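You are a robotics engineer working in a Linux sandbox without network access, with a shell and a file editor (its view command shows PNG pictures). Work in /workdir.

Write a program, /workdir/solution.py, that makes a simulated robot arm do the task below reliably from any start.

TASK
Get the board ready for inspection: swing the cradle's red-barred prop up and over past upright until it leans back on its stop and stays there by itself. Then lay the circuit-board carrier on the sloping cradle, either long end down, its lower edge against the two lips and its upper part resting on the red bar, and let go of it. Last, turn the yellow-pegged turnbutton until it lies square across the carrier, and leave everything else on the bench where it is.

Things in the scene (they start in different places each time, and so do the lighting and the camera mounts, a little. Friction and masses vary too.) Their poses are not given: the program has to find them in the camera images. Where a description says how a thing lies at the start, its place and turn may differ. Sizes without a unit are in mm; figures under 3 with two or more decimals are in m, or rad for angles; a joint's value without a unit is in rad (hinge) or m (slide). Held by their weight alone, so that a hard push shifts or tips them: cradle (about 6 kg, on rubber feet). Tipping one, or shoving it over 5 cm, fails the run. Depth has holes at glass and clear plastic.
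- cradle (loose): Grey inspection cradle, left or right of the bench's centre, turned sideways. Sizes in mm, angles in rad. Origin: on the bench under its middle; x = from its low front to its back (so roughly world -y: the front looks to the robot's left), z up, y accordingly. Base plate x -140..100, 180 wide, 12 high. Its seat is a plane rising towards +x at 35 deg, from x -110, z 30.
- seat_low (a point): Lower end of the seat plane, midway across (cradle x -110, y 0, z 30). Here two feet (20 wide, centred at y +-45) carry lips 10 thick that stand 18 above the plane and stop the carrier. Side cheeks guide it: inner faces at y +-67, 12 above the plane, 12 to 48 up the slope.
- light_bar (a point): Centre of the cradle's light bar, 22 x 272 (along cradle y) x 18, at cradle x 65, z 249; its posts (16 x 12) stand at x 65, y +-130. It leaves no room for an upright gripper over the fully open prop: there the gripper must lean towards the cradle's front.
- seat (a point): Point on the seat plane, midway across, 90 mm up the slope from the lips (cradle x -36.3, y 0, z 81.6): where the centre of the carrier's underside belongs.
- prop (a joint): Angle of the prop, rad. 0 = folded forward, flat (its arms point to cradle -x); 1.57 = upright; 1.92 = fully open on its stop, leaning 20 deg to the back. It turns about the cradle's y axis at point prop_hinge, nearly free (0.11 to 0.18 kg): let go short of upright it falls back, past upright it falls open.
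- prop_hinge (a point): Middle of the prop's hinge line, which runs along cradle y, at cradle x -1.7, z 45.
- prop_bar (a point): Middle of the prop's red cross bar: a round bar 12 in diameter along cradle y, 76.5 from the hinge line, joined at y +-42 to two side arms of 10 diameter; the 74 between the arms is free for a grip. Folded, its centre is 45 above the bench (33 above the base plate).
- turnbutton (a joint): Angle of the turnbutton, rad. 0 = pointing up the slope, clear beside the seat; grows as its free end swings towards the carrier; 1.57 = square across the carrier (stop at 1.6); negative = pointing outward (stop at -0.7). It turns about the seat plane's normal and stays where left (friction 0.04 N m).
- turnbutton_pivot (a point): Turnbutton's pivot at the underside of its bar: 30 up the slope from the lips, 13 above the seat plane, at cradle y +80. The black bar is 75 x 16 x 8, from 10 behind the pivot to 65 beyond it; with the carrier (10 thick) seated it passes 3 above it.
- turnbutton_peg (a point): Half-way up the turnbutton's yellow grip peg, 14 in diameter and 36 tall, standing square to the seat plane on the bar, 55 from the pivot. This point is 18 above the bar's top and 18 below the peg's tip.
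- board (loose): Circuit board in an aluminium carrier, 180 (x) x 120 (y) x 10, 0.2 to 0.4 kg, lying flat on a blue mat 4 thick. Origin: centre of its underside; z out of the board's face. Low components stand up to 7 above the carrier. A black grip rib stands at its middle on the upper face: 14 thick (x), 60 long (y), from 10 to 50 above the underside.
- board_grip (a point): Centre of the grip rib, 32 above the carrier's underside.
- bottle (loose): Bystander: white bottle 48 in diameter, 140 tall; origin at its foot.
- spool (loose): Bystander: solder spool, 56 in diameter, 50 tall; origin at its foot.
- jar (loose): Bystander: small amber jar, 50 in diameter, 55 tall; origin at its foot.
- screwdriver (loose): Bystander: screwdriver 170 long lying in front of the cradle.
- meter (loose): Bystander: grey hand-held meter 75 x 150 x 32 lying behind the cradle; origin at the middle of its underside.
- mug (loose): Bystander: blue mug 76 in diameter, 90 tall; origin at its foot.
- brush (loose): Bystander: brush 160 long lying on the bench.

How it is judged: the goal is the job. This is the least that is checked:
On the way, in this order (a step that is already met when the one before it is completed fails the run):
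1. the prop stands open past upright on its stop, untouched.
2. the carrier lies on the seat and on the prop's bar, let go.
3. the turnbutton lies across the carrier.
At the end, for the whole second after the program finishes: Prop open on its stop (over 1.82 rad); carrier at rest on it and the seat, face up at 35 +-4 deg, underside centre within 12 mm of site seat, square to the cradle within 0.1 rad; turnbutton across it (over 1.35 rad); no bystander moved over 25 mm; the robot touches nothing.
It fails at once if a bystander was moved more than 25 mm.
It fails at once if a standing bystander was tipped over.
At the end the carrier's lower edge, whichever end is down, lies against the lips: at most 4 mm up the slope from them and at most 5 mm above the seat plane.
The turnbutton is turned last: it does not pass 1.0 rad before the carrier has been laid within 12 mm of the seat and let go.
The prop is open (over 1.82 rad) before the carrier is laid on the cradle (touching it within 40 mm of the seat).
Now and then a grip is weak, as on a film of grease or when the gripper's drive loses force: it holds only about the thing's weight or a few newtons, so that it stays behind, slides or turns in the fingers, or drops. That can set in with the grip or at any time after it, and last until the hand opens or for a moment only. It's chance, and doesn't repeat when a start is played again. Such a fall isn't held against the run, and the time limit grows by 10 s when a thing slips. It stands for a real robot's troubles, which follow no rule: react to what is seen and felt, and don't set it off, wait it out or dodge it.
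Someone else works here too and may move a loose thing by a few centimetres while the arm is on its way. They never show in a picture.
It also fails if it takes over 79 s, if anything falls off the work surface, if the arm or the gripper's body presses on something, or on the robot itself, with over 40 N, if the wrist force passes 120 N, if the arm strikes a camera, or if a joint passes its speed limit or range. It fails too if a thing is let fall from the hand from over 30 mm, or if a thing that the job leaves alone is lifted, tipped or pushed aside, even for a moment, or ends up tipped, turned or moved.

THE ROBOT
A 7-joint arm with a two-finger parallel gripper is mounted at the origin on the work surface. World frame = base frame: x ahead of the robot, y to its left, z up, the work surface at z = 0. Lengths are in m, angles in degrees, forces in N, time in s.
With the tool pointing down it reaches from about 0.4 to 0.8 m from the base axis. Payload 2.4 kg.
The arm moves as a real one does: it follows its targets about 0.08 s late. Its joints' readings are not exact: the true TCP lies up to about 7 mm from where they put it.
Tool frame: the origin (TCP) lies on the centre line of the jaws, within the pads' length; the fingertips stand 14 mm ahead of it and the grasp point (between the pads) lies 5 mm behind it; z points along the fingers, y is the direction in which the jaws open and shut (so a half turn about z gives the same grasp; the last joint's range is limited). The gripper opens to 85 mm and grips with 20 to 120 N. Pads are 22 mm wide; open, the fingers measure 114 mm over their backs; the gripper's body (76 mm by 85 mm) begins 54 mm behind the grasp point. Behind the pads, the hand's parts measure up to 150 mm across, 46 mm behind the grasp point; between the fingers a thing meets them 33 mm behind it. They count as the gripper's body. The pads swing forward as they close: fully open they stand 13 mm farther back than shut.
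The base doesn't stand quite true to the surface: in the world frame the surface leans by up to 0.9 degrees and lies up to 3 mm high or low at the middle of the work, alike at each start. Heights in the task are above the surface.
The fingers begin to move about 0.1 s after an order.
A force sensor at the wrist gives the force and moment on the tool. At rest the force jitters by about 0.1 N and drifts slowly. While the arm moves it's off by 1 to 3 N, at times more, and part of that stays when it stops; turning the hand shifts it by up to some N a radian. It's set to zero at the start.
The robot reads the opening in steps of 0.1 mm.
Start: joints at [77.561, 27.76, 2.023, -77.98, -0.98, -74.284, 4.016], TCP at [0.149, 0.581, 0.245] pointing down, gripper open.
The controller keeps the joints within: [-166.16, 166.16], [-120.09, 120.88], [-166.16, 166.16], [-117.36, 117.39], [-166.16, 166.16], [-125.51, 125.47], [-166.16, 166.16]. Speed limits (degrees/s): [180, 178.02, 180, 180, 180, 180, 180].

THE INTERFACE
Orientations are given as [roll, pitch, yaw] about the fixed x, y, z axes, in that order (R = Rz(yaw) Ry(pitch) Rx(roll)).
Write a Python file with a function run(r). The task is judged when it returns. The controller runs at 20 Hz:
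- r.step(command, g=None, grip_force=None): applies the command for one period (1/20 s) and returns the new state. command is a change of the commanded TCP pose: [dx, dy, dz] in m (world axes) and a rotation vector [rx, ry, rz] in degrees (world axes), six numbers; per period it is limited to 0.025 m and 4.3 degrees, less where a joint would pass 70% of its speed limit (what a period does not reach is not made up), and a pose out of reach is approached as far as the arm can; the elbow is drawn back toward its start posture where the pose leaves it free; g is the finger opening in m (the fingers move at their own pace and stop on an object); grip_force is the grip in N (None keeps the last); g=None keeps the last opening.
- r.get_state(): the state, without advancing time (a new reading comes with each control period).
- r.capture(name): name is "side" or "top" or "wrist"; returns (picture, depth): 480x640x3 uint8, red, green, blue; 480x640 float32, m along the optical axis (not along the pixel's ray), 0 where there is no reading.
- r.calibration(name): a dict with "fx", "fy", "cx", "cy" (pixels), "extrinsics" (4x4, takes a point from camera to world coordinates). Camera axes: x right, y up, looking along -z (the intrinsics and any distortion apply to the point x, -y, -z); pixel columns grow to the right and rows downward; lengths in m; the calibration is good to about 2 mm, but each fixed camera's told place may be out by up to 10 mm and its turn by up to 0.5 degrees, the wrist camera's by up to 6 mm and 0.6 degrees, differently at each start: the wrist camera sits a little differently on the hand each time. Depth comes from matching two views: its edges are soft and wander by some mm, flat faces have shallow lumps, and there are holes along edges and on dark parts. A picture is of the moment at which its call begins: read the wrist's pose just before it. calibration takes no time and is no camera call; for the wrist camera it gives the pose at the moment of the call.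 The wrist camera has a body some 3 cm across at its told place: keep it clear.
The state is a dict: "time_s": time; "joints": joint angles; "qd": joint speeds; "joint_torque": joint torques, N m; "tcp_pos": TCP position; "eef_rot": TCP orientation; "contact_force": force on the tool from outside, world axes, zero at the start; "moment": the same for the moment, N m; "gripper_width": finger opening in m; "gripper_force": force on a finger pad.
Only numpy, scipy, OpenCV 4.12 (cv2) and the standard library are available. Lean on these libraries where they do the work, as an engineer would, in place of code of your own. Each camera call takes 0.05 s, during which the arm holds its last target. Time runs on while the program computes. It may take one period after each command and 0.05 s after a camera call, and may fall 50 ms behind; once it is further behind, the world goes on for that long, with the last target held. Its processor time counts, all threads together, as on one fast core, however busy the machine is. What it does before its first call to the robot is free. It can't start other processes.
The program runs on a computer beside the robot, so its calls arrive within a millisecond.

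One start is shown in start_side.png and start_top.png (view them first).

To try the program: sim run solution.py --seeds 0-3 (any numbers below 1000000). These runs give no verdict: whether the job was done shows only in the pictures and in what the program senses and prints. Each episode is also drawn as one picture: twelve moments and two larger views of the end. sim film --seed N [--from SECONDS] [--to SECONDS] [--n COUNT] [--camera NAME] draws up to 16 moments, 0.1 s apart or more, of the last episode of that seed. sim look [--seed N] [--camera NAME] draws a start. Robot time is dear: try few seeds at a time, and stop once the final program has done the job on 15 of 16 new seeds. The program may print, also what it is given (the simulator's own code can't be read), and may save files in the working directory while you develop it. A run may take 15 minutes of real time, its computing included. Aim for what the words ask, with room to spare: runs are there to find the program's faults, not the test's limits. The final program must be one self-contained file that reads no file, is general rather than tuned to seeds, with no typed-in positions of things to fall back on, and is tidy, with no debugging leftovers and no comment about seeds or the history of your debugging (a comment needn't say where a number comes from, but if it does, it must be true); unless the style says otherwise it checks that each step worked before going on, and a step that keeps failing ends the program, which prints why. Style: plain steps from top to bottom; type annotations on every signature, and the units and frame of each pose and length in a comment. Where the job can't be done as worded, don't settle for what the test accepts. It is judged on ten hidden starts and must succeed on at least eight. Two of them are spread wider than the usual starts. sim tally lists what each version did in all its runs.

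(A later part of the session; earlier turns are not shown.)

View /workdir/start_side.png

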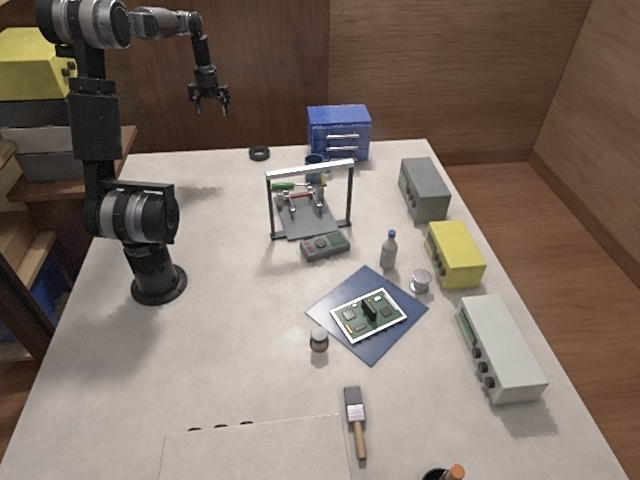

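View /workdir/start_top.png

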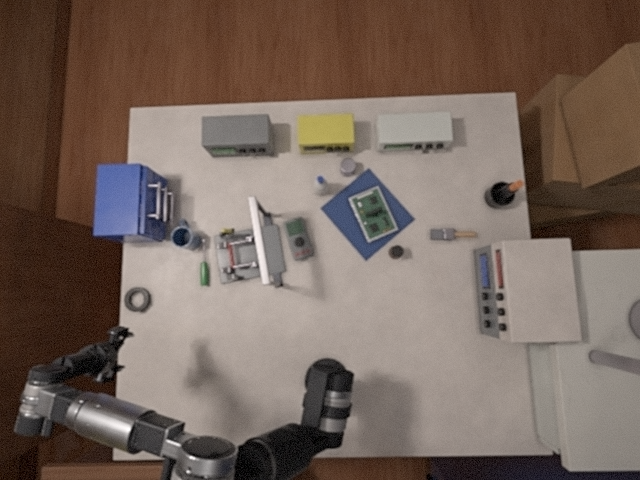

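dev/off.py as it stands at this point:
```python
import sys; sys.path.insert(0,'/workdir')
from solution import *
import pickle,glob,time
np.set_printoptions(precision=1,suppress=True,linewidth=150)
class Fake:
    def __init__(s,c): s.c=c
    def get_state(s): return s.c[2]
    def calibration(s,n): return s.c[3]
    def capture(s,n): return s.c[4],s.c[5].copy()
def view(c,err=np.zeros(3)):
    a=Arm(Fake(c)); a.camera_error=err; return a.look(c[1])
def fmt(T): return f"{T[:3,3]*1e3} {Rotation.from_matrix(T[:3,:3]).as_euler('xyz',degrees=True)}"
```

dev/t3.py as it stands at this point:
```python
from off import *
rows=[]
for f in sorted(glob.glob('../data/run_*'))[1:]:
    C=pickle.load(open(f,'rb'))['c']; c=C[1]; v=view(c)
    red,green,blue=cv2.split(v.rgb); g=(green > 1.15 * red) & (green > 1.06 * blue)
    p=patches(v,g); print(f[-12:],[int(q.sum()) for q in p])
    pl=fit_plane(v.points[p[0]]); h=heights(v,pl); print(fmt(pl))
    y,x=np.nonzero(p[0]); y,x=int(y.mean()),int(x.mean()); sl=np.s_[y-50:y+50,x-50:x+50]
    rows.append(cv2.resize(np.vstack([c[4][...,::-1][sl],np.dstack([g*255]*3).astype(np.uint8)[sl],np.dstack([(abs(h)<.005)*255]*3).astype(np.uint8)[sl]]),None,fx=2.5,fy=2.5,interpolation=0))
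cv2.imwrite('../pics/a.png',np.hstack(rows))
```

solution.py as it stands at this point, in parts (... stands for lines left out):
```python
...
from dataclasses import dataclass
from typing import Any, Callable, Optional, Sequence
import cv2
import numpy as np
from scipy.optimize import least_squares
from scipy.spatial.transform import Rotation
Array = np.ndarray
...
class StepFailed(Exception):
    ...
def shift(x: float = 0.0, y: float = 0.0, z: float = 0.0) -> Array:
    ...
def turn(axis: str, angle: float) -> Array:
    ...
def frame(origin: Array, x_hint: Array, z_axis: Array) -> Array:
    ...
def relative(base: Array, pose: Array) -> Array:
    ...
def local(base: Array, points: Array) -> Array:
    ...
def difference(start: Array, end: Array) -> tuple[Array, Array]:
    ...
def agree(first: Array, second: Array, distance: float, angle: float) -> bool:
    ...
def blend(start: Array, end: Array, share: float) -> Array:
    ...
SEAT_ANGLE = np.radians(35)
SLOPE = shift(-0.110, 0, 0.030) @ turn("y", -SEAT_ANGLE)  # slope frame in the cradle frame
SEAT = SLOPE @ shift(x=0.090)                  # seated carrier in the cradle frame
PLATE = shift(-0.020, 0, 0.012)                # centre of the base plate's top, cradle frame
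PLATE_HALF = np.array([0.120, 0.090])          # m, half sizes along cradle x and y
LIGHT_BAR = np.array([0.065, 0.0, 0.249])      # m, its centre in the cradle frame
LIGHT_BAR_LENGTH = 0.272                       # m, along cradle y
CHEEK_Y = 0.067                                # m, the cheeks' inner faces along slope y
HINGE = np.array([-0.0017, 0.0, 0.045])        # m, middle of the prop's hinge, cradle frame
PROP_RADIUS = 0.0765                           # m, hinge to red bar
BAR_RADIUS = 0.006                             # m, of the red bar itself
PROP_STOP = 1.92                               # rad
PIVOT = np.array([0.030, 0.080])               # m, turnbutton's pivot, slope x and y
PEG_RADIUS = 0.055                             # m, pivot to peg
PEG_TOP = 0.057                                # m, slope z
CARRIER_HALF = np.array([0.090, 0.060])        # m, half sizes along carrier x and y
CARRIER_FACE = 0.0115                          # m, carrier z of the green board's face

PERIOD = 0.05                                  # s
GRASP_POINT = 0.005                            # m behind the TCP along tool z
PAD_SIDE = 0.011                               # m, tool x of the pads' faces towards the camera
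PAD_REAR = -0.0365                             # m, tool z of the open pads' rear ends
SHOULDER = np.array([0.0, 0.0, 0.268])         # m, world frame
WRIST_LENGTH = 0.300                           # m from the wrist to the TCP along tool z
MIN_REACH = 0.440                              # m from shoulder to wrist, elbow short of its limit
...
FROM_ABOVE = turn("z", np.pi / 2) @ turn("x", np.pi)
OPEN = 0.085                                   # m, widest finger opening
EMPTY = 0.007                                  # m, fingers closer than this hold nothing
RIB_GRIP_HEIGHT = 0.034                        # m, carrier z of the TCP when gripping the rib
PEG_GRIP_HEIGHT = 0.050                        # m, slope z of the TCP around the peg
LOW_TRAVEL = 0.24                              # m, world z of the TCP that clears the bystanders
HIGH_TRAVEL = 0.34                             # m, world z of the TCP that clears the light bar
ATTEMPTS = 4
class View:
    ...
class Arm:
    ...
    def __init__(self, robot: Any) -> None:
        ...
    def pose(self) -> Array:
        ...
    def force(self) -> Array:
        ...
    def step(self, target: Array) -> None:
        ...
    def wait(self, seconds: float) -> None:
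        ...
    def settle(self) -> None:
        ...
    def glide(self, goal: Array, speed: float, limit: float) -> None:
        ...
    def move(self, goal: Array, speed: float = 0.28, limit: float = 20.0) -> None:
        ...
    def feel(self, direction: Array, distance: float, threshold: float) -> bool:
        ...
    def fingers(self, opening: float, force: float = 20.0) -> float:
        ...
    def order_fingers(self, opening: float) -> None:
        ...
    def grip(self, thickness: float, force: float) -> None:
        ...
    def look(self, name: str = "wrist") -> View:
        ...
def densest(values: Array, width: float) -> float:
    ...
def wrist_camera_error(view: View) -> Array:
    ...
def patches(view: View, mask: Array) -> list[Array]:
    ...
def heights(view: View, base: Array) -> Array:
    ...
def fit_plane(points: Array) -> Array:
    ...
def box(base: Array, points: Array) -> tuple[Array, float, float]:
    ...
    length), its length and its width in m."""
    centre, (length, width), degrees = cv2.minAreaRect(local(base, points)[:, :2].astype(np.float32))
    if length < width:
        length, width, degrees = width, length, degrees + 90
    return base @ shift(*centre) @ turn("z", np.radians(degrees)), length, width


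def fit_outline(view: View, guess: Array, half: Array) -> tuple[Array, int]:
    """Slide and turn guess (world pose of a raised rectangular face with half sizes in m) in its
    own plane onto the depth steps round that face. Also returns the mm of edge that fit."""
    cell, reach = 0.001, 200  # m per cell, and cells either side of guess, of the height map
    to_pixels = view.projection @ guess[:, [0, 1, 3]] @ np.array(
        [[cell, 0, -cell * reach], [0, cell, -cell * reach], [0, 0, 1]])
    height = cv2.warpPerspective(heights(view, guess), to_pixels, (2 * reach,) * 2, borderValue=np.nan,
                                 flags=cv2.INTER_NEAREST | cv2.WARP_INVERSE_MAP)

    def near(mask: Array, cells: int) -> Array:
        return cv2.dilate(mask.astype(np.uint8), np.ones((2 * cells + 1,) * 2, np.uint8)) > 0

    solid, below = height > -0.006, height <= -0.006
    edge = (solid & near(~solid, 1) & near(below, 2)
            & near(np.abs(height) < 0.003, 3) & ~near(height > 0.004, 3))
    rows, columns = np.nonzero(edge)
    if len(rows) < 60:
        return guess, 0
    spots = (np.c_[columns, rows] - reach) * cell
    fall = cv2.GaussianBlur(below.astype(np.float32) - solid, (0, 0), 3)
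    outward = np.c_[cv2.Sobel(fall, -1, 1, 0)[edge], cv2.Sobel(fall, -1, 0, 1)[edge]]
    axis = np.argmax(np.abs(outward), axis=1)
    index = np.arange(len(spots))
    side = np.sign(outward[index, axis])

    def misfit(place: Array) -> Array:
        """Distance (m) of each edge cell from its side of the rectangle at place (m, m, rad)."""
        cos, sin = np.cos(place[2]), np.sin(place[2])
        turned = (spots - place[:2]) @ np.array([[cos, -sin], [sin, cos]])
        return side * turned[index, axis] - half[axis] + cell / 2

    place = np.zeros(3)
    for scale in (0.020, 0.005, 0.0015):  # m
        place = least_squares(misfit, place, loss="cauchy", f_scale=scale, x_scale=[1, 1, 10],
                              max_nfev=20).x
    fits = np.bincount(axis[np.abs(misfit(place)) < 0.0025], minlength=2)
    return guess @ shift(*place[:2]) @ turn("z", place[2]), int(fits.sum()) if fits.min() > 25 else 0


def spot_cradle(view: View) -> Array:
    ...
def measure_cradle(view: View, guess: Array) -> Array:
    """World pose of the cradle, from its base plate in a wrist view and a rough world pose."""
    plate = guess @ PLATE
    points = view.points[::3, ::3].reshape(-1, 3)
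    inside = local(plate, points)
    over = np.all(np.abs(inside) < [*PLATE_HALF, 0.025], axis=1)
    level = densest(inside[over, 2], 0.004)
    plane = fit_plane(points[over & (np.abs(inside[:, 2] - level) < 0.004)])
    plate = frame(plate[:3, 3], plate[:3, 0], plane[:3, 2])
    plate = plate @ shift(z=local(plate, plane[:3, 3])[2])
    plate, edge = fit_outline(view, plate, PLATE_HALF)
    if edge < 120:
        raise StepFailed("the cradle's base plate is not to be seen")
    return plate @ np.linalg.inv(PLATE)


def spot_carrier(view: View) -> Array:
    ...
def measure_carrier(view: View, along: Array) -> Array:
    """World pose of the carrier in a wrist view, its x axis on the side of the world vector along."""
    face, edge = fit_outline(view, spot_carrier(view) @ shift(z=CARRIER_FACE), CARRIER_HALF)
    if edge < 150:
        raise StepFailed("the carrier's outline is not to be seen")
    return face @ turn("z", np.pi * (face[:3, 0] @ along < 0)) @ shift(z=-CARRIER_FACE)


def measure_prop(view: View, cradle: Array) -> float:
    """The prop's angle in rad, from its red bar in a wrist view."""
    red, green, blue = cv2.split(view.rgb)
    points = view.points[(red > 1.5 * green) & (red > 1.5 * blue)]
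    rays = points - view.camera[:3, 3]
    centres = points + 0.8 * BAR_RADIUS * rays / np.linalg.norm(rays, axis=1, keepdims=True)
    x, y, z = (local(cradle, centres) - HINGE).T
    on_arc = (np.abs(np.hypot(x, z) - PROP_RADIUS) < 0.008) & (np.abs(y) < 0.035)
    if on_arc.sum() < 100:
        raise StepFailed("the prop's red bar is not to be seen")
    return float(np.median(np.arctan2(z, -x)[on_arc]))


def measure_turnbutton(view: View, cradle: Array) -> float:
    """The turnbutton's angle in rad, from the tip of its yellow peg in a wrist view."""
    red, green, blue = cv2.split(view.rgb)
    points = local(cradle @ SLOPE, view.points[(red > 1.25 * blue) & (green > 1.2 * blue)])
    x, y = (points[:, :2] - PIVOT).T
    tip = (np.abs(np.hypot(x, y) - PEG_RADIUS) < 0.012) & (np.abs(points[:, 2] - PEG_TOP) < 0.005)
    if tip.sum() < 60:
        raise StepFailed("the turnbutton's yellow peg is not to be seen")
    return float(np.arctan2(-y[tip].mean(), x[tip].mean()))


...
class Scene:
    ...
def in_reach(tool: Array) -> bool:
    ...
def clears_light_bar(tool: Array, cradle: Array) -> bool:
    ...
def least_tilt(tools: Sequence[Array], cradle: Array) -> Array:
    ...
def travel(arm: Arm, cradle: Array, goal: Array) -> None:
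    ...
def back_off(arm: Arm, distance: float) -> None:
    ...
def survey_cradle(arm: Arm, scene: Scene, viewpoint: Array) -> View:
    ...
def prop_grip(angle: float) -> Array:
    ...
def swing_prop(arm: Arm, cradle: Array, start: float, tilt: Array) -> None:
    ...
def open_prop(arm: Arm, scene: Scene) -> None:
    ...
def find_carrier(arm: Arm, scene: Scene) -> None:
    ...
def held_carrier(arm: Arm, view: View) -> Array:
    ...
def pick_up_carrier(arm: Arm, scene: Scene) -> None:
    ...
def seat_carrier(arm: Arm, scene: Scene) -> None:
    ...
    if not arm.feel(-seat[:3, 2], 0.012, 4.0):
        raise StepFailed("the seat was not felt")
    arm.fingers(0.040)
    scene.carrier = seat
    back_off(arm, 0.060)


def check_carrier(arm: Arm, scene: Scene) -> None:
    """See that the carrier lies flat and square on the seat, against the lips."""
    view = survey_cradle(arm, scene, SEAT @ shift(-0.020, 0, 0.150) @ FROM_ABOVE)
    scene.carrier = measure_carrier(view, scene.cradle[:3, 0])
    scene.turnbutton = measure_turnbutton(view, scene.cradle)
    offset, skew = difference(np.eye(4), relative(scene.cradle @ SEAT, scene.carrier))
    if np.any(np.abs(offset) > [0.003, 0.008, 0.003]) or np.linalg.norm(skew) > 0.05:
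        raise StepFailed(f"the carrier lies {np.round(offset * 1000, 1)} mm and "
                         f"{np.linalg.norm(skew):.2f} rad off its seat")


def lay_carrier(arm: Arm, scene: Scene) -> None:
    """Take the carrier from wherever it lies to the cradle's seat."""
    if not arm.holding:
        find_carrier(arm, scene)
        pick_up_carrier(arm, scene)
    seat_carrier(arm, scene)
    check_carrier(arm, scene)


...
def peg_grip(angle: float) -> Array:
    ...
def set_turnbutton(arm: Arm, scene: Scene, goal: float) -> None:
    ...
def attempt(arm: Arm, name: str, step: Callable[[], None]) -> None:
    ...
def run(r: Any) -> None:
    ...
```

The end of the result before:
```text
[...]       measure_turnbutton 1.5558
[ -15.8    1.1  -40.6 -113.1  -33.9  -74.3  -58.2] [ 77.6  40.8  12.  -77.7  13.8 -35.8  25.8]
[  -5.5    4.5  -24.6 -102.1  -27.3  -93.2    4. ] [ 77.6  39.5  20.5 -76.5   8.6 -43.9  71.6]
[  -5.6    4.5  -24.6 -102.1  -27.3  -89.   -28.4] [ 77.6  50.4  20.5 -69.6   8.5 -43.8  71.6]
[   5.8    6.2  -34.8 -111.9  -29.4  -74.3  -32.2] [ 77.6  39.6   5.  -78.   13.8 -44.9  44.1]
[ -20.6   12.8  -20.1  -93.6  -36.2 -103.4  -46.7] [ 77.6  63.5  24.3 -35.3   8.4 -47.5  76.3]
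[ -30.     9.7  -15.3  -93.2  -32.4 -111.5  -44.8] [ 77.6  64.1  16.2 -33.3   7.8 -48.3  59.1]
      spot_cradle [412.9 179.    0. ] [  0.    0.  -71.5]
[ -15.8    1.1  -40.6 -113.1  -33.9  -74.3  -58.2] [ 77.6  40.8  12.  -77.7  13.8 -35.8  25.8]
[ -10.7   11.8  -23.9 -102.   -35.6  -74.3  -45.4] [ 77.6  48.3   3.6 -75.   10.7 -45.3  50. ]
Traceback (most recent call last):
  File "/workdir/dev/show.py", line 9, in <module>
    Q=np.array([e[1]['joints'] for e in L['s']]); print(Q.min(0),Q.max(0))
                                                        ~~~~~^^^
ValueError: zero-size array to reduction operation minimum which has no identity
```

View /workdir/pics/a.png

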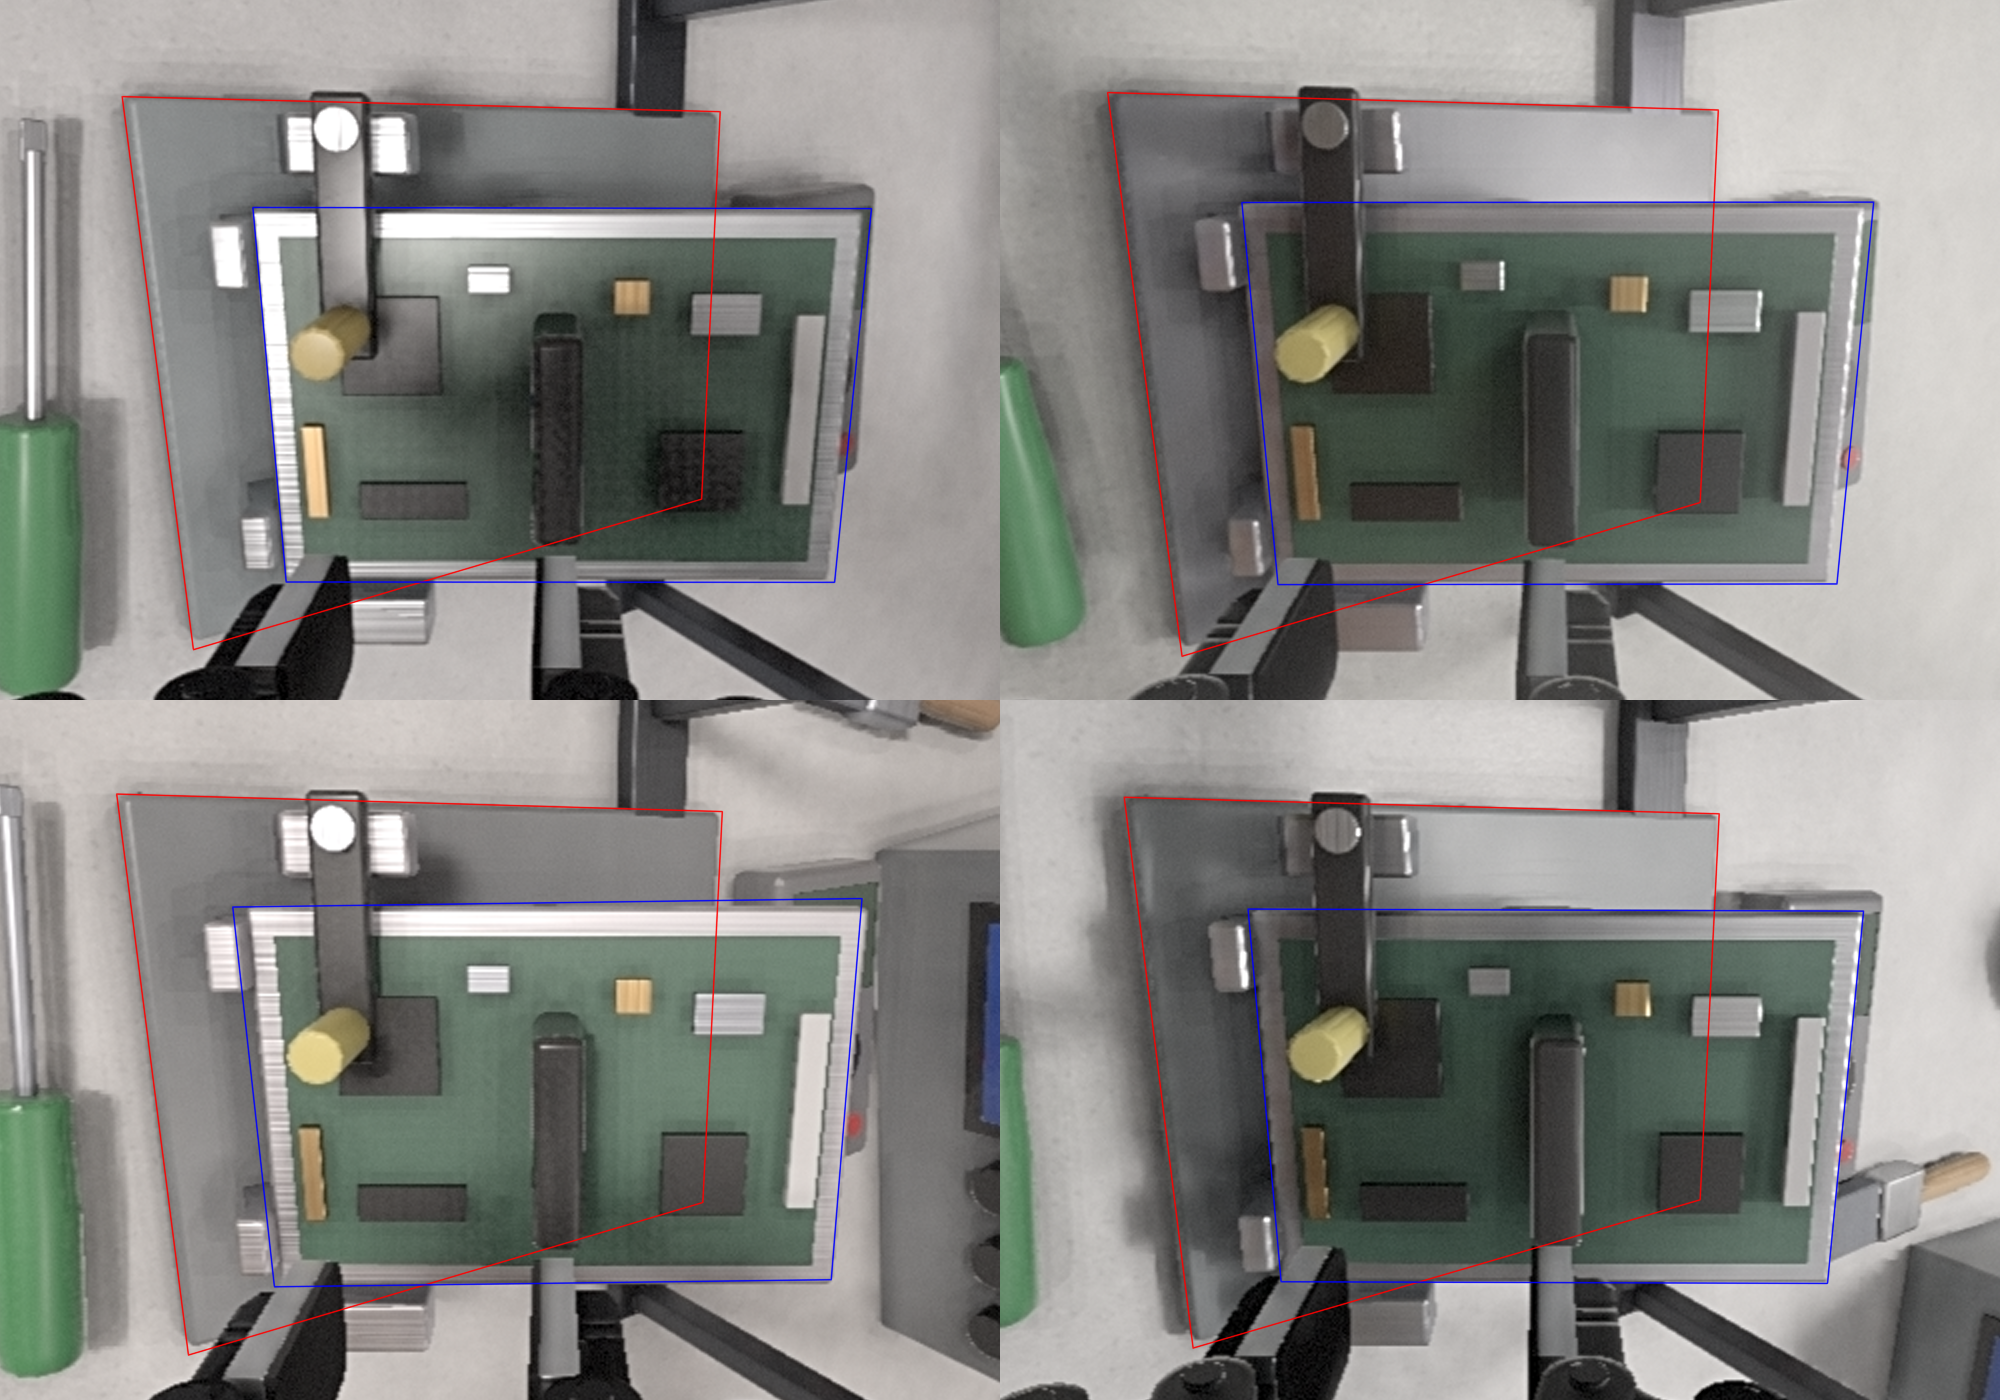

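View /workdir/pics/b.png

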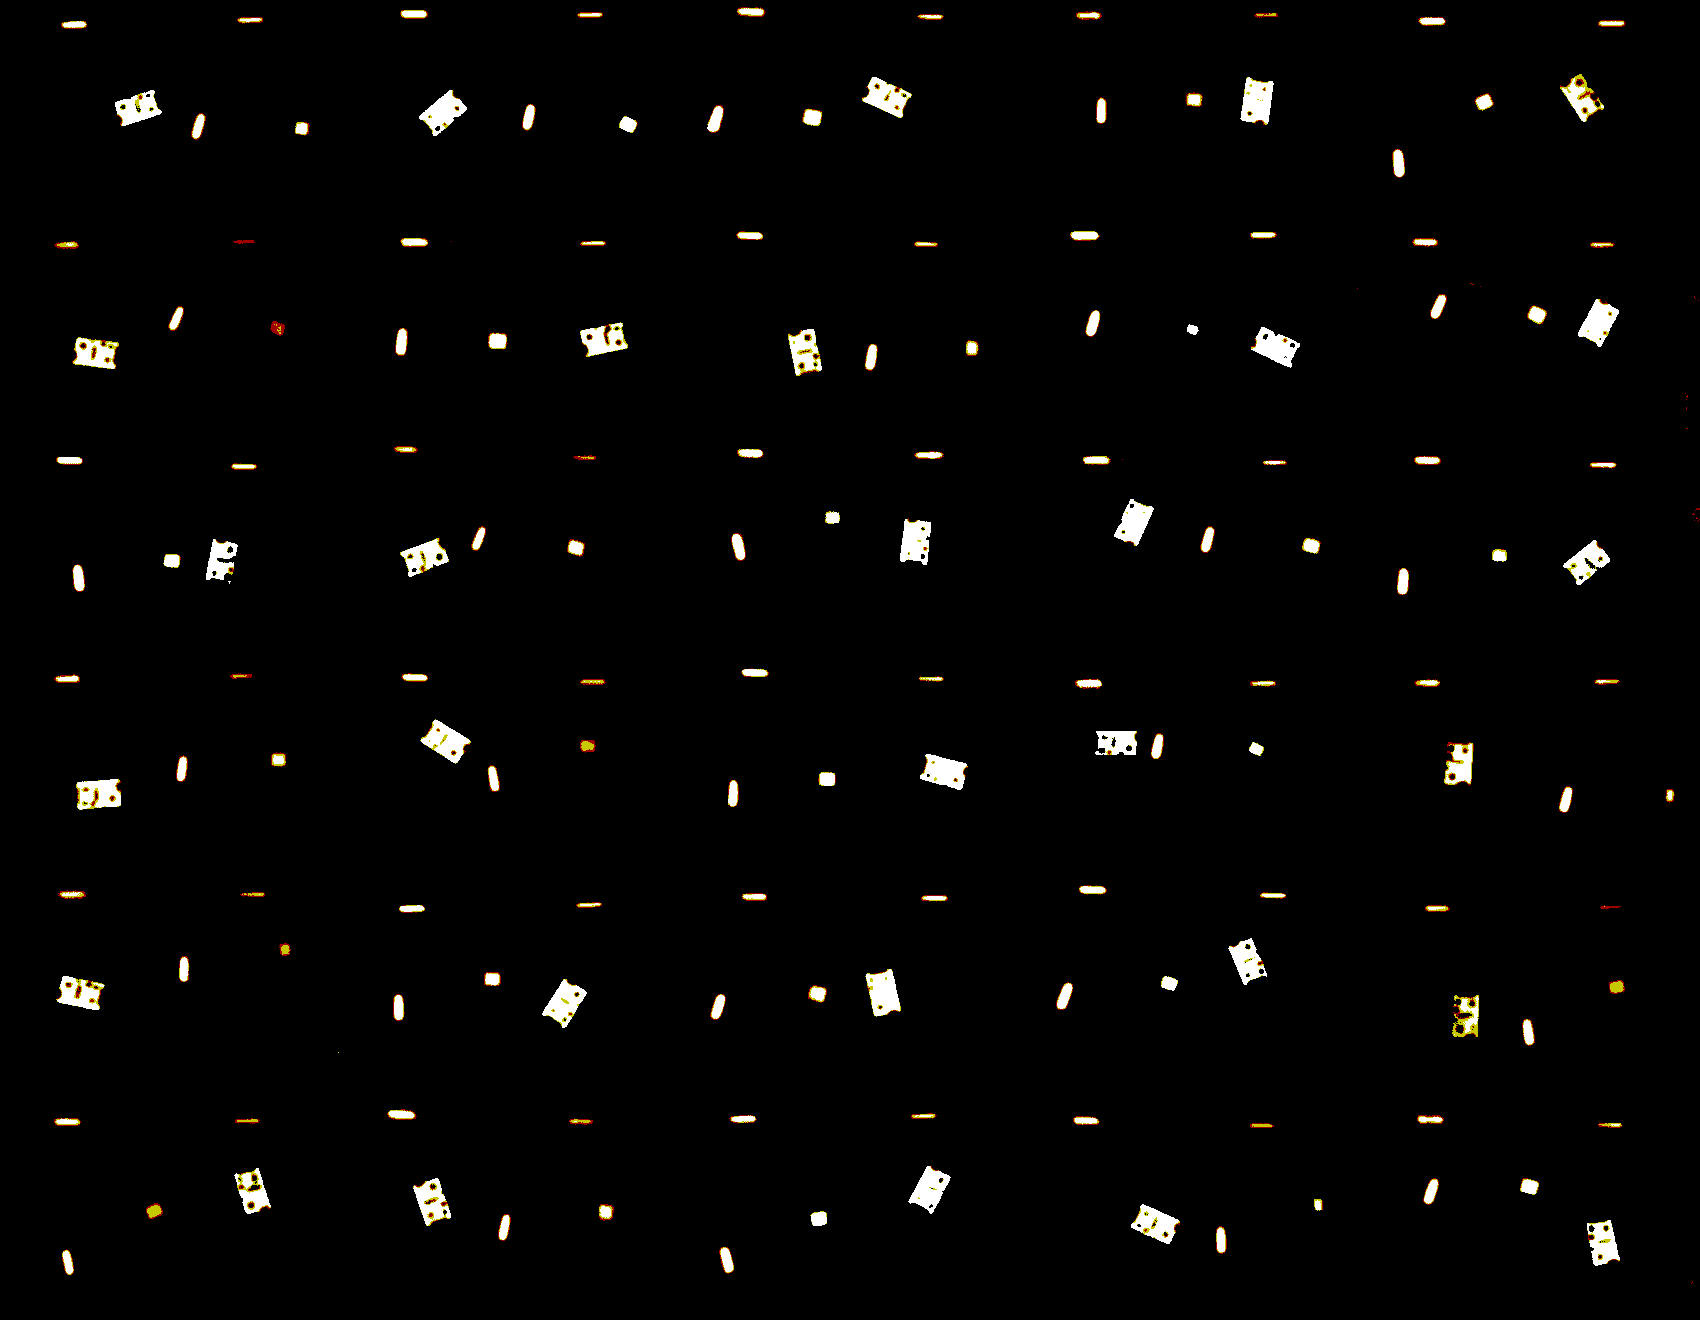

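```bash
cd /workdir; python3 - <<'E'
s=open('solution.py').read()
def rep(a,b,n=1):
    global s
    assert s.count(a)>=1,a
    s=s.replace(a,b)
def between(a,b,new):
    global s
    i=s.index(a); j=s.index(b,i); s=s[:i]+new+s[j:]
between("def fit_outline(","    rows, columns = np.nonzero(edge)",'''def fit_outline(view: View, guess: Array, half: Array,
                inside: Array, outside: Array, hidden: Array) -> Array:
    """World pose of a rectangle with half sizes in m, found by sliding and turning guess (world)
    in its own plane on to the border between the pixel masks inside and outside. Near the mask
    hidden, something stands in the way and the border does not count."""
    cell, reach = 0.001, 200  # m per cell, and cells either side of guess, of a map of the plane
    to_pixels = view.projection @ guess[:, [0, 1, 3]] @ np.array(
        [[cell, 0, -cell * reach], [0, cell, -cell * reach], [0, 0, 1]])
    inside, outside, hidden = (
        cv2.warpPerspective(mask.astype(np.uint8), to_pixels, (2 * reach, 2 * reach),
                            flags=cv2.INTER_NEAREST | cv2.WARP_INVERSE_MAP) > 0
        for mask in (inside, outside, hidden))

    def near(mask: Array, cells: int) -> Array:
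        return cv2.dilate(mask.astype(np.uint8), np.ones((2 * cells + 1,) * 2, np.uint8)) > 0

    edge = inside & near(~inside, 1) & near(outside, 2) & ~near(hidden, 3)
''')
rep("        return guess, 0\n",'        raise StepFailed("too little of an outline is to be seen")\n')
rep("below.astype(np.float32) - solid","outside.astype(np.float32) - inside")
rep("    return guess @ shift(*place[:2]) @ turn(\"z\", place[2]), int(fits.sum()) if fits.min() > 25 else 0\n",
'''    if fits.min() < 25 or fits.sum() < 150:  # cells
        raise StepFailed("the outline seen does not fit")
    return guess @ shift(*place[:2]) @ turn("z", place[2])
''')
between("    plate, edge = fit_outline(","def measure_prop(",'''    height = heights(view, plate)
    plate = fit_outline(view, plate, PLATE_HALF, height > -0.006, height <= -0.006, height > 0.004)
    return plate @ np.linalg.inv(PLATE)


def green_board(view: View) -> tuple[Array, Array]:
    """Rough world pose of the face of the carrier's green board in any view, and its pixel mask."""
    red, green, blue = cv2.split(view.rgb)
    greenish = (green > 1.07 * red) & (green > 1.02 * blue)
    for patch in patches(view, greenish):
        # The rib and glare cut the green into pieces; the flat face round them joins them up.
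        plane = fit_plane(view.points[patch])
        for face in patches(view, np.abs(heights(view, plane)) < 0.005):
            if (face & patch).sum() > patch.sum() / 3:
                mask = patch | np.any(patches(view, face & greenish), axis=0)
                points = view.points[mask & face]
                board, length, width = box(fit_plane(points), points)
                if 0.125 < length < 0.20 and 0.05 < width < 0.14 and board[2, 2] > 0.5:
                    return board, mask & face
    raise StepFailed("the carrier's face is not to be seen")


def spot_carrier(view: View) -> Array:
    """Rough world pose of the carrier in any view."""
    return green_board(view)[0] @ shift(z=-BOARD_FACE)


def measure_carrier(view: View, along: Array) -> Array:
    """World pose of the carrier in a wrist view, its x axis on the side of the world vector along."""
    board, mask = green_board(view)
    hull = np.zeros(mask.shape, np.uint8)
    cv2.fillConvexPoly(hull, cv2.convexHull(cv2.findNonZero(mask.astype(np.uint8))), 1)
    height = heights(view, board)
    board = fit_outline(view, board, BOARD_HALF, mask, (hull == 0) & (height < 0.003), height > 0.003)
    return board @ turn("z", np.pi * (board[:3, 0] @ along < 0)) @ shift(z=-BOARD_FACE)


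''')
between("CARRIER_HALF =","\nPERIOD",'''BOARD_HALF = np.array([0.082, 0.052])          # m, half sizes of the green board, carrier x and y
BOARD_FACE = 0.0115                            # m, carrier z of the green board's face
''')
rep("(red > 1.5 * green) & (red > 1.5 * blue)","(red > 1.25 * green) & (red > 1.25 * blue)")
rep("(red > 1.25 * blue) & (green > 1.2 * blue)","(red > 1.14 * blue) & (green > 1.11 * blue)")
open('solution.py','w').write(s)
E
cd dev; cat > t6.py <<'E'
from off import *
for f in sorted(glob.glob('../data/run_*'))[1:]:
    C=pickle.load(open(f,'rb'))['c']; err=wrist_camera_error(view(C[0])); print(f,fmt(spot_carrier(view(C[1])))); g=spot_cradle(view(C[1]))
    for c in C[2:]:
        if c[1]!='wrist' or c[0]=='open_prop': continue
        v=view(c,err); t=time.process_time()
        try:
            T=measure_carrier(v,v.tool[:3,1]); t=time.process_time()-t; b,m=green_board(v); P=local(T,v.points[m])*1e3
            o=f"ext {np.percentile(P[:,:2],[.1,99.9],axis=0).T.ravel()} "
            if c[0]=='check_carrier': cr=measure_cradle(v,g); o+='SEAT '+fmt(relative(cr@SEAT,T))+f' {measure_turnbutton(v,cr):.3f}'
            elif c[2]['gripper_width']<.02: o+='held '+fmt(relative(v.tool,T))
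            else: o+=fmt(T)
            print(round(c[2]['time_s'],1),o,round(t,3))
        except StepFailed as e: print(round(c[2]['time_s'],1),c[0],e)
E
OMP_NUM_THREADS=1 python3 t6.py
```

```text
../data/run_1799220664887348919.pkl [512.2 -95.9  -8.7] [0.3 0.7 9.6]
11.7 ext [-82.6  82.5 -54.4  50.2] [ 515.8 -100.3   -2.3] [0.2 0.8 9.7] 0.026
17.4 ext [-82.4  82.  -52.6  52.3] [520.8 -98.7  -1.1] [  -0.8    0.1 -169.6] 0.019
18.6 ext [-81.7  82.1 -52.8  52.1] [521.2 -99.6  -1. ] [  -0.8    0.1 -169.7] 0.022
20.6 ext [-81.1  81.5 -47.9  52.1] held [-0.3 -0.5 35.1] [179.8   0.   90. ] 0.025
21.1 ext [-81.2  81.7 -48.3  51.9] held [-0.2 -0.6 35.1] [179.9  -0.   89.9] 0.024
21.9 ext [-81.6  82.1 -48.9  52.1] held [-0.  -0.6 35.1] [179.8  -0.1  90. ] 0.026
21.9 ext [-81.6  82.1 -48.8  52.1] held [ 0.  -0.6 35.1] [179.8  -0.1  90. ] 0.027
27.2 ext [-81.3  82.  -49.   52.1] held [-0.4 -0.5 35.1] [179.9  -0.1  89.7] 0.027
28.4 ext [-81.5  82.  -49.2  52.1] held [-0.4 -0.5 35.1] [179.9  -0.1  89.8] 0.025
33.6 ext [-81.3  81.8 -51.9  51.7] SEAT [ 0.4 -2.5 -0.8] [ 0.1  0.1 -0.2] 0.117 0.021
38.1 ext [-81.6  81.8 -52.   52. ] [389.5 316.   79.7] [ -0.6 -34.7 -70.5] 0.02
45.6 ext [-81.4  81.9 -52.   51.5] [388.9 317.2  78. ] [ -0.5 -34.5 -70.5] 0.021
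46.5 ext [-81.6  81.7 -51.7  52.1] SEAT [ 0.6 -3.  -0.8] [ 0.   0.1 -0.3] 1.561 0.02
../data/run_1799220729239663087.pkl [561.2 175.4   9.2] [  0.1   0.7 -36.3]
13.3 lay_carrier the carrier's face is not to be seen
17.8 ext [-81.8  81.4 -52.1  51.6] [555.2 181.2   1.9] [  0.2   0.3 -36.3] 0.02
18.5 ext [-82.2  81.7 -51.8  51.9] [555.2 181.3   1.5] [  0.2   0.3 -36.5] 0.022
20.1 ext [-82.1  81.8 -47.3  51.9] held [-1.   0.1 35.3] [179.8   0.   90. ] 0.025
20.6 ext [-82.3  81.7 -47.   52. ] held [-1.   0.2 35.4] [179.9   0.2  90.3] 0.026
21.4 ext [-82.4  81.7 -47.8  51.6] held [-0.8  0.2 35.4] [179.9   0.2  90.1] 0.026
21.4 ext [-82.3  81.8 -47.4  52.1] held [-1.   0.2 35.4] [179.9   0.2  89.9] 0.026
25.4 ext [-81.6  81.4 -47.2  51.9] held [-1.5  0.2 35.3] [179.9   0.2  90. ] 0.024
26.1 ext [-81.7  81.4 -46.8  52.1] held [-1.5  0.2 35.3] [179.9   0.2  90.2] 0.024
31.3 ext [-81.3  80.2 -52.1  51.5] SEAT [ 1.5 -1.6 -1. ] [ 0.1  0.1 -0.5] -0.070 0.02
33.5 ext [-81.9  80.7 -52.6  51.9] [ 404.4 -123.5   77.7] [  -0.2  -34.7 -107.3] 0.02
42.1 ext [-80.5  80.8 -52.2  51.4] [ 403.3 -123.5   78.4] [  -0.1  -34.9 -107.9] 0.021
43.0 ext [-80.2  81.  -52.1  51.2] SEAT [ 0.6 -1.2 -0.9] [-0.   0.1 -0.6] 1.563 0.021
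../data/run_1799220730085655092.pkl [ 512.8 -242.2    3.4] [ -0.6  -0.  172.3]
12.0 ext [-80.8  82.  -49.6  52. ] [ 521.7 -234.8   -1.6] [-0.   0.5 -6.6] 0.022
17.8 ext [-81.6  80.1 -51.3  51.1] [ 520.  -232.6   -1.5] [ -0.5  -0.2 173. ] 0.02
18.9 ext [-81.5  80.6 -51.   51.9] [ 520.6 -232.3   -1.6] [ -0.5  -0.2 173. ] 0.021
20.6 ext [-81.7  81.1 -44.8  52.1] held [-0.8  0.4 34.8] [179.9   0.   89.8] 0.025
21.1 ext [-81.8  81.  -45.3  51.9] held [-0.6  0.4 34.7] [179.8   0.   89.9] 0.025
21.9 ext [-81.9  80.9 -44.9  52.2] held [-0.9  0.6 34.7] [179.9   0.   89.8] 0.024
21.9 ext [-81.8  81.  -44.7  52.2] held [-0.8  0.5 34.7] [179.9   0.   89.8] 0.024
27.2 ext [-82.3  81.6 -45.   51.7] held [-0.1 -0.1 34.7] [179.8   0.   90. ] 0.026
28.4 ext [-82.2  81.6 -44.8  52.3] held [-0.6 -0.2 34.7] [179.9   0.   89.9] 0.026
33.8 ext [-82.   81.4 -52.5  52. ] SEAT [ 0.5 -1.  -0.9] [ 0.2  0.  -0.1] -0.549 0.021
36.3 ext [-81.9  46.6 -52.3  51.9] [532.1 258.1  78.9] [ -0.7 -34.3 -82.5] 0.02
44.9 ext [-81.8  81.4 -52.3  51.9] [532.  259.   78.2] [ -0.5 -34.6 -82.6] 0.021
45.7 ext [-81.9  81.5 -52.2  52. ] SEAT [ 0.5 -0.9 -0.9] [-0.  0. -0.] 1.569 0.021
../data/run_1799220731289542114.pkl [ 477.2 -326.2    3.1] [ -0.7  -0.4 101.9]
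13.2 ext [-81.   45.4 -47.1  51.6] [ 480.6 -316.7   -0.2] [ -0.3   0.5 -78.7] 0.025
19.1 ext [-81.8  79.4 -51.6  51.4] [ 488.9 -313.7   -1.5] [ -0.1   0.5 -77.8] 0.02
19.9 ext [-82.   79.4 -51.3  51.9] [ 488.5 -313.9   -1.8] [ -0.    0.5 -78.3] 0.024
21.5 ext [-82.1  80.7 -47.   52.2] held [-1.4  0.3 34.7] [179.9   0.   90.6] 0.027
21.9 ext [-82.1  80.8 -47.2  52.2] held [-1.3  0.3 34.7] [179.9   0.1  90.5] 0.025
22.7 ext [-81.9  80.9 -47.5  51.9] held [-1.   0.1 34.7] [179.9   0.1  90.3] 0.025
22.8 ext [-82.1  80.9 -47.3  51.9] held [-1.   0.2 34.7] [179.9   0.1  90.5] 0.026
28.2 ext [-81.7  80.5 -47.7  52. ] held [-1.3  0.7 34.7] [179.9   0.1  90. ] 0.027
29.4 ext [-81.7  80.6 -47.5  52. ] held [-1.2  0.6 34.7] [179.9   0.1  89.9] 0.026
34.8 ext [-81.5  79.8 -51.1  51.4] SEAT [ 1.1 -0.9 -0.8] [ 0.1  0.  -0.1] -0.539 0.022
37.3 ext [-81.7  79.6 -51.6  51.7] [483.8 255.   79.9] [ -0.4 -34.7 -96.2] 0.02
38.1 ext [-81.6  79.7 -52.2  51.5] [484.  255.   79.9] [ -0.3 -34.7 -96.4] 0.019
46.2 ext [-81.1  80.1 -51.7  51.1] [482.5 255.6  79.6] [ -0.6 -34.8 -96.5] 0.021
46.7 ext [-80.6  80.5 -51.4  51. ] [482.5 255.9  79.3] [ -0.6 -34.8 -96.5] 0.02
47.1 ext [-80.7  80.5 -51.2  51.3] SEAT [ 0.5 -0.6 -0.9] [ 0.1  0.1 -0.5] 1.575 0.021
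../data/run_1799220733117239361.pkl [ 576.8 -297.3   10.4] [-1.8 -1.5 15.3]
../data/run_1799220733972676393.pkl [546.3 247.9 -10.8] [ -1.5  -1.3 176.9]
13.8 lay_carrier the carrier's face is not to be seen
19.1 ext [-81.7  80.6 -51.5  51.5] [547.  254.9   2.1] [ 0.5  0.5 -3.1] 0.02
20.3 ext [-81.5  81.  -51.   51.9] [547.4 254.2   1.6] [ 0.5  0.5 -2.9] 0.023
21.9 ext [-81.5  80.7 -46.1  52.2] held [-1.9  0.1 35.4] [179.9  -0.   90. ] 0.026
22.4 ext [-81.7  81.  -47.   51.8] held [-1.5  0.  35.4] [179.9  -0.1  89.8] 0.027
23.1 ext [-81.7  81.3 -47.3  51.8] held [-1.4 -0.1 35.4] [179.9  -0.1  89.7] 0.026
23.1 ext [-81.9  81.2 -47.5  51.9] held [-1.4  0.1 35.4] [179.9  -0.1  89.7] 0.027
27.7 ext [-81.6  81.2 -47.4  51.7] held [-1.4 -0.2 35.4] [179.9  -0.1  89.6] 0.027
28.4 ext [-81.6  81.  -47.5  52.1] held [-1.7 -0.  35.4] [179.9  -0.1  89.4] 0.027
33.5 ext [-81.5  80.2 -51.3  51.5] SEAT [ 1.  -1.6 -0.8] [-0.1  0.  -0.3] -0.041 0.021
35.7 ext [-81.7  80.3 -52.4  51.5] [ 422.9 -269.9   76.8] [ -0.9 -34.4 -99.3] 0.02
42.8 ext [-81.   80.9 -51.1  51.5] [ 422.9 -269.1   75.9] [ -0.6 -34.4 -99.3] 0.021
43.6 ext [-81.1  80.8 -51.9  51.4] SEAT [ 0.5 -1.2 -0.8] [ 0.   0.1 -0. ] 1.557 0.021
../data/run_1799220770518783102.pkl [478.  325.2 -11.3] [   1.3    1.7 -101.6]
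14.6 lay_carrier the carrier's face is not to be seen
18.4 ext [-82.1  81.9 -52.6  51.8] [485.  335.3   1.5] [  -0.     0.7 -101.6] 0.019
19.1 ext [-82.3  81.9 -52.5  51.3] [485.3 334.6   1.4] [  -0.     0.7 -101.6] 0.021
20.7 ext [-82.3  81.7 -45.9  52.1] held [-0.9  0.2 35. ] [179.9  -0.   89.9] 0.025
21.1 ext [-82.2  81.7 -46.9  51.6] held [-0.3  0.  35. ] [179.9  -0.2  89.8] 0.025
21.9 ext [-82.4  81.8 -45.9  52.1] held [-0.9 -0.  35. ] [179.9  -0.2  90. ] 0.025
21.9 ext [-82.2  81.9 -46.6  51.4] held [-0.2 -0.1 35. ] [179.9  -0.2  90. ] 0.025
25.9 ext [-81.8  81.5 -45.7  52.3] held [-1.1 -0.1 35. ] [179.9  -0.3  90. ] 0.026
26.6 ext [-81.8  81.4 -45.6  51.8] held [-0.6 -0.1 35. ] [179.9  -0.3  90. ] 0.025
31.6 ext [-81.7  81.3 -52.3  51.7] SEAT [ 0.9 -2.1 -0.6] [-0.1 -0.1 -0.3] 0.158 0.02
33.7 ext [-81.9  81.5 -52.7  52. ] [ 594.3 -188.4   75.1] [ -0.4 -33.9 -85.9] 0.019
41.8 ext [-81.4  81.5 -52.1  52.3] [ 595.3 -188.5   74.6] [  0.  -34.1 -85.7] 0.02
42.6 ext [-81.3  81.5 -52.2  52. ] SEAT [ 0.9 -2.3 -0.6] [-0.1 -0.  -0. ] 1.570 0.02
```

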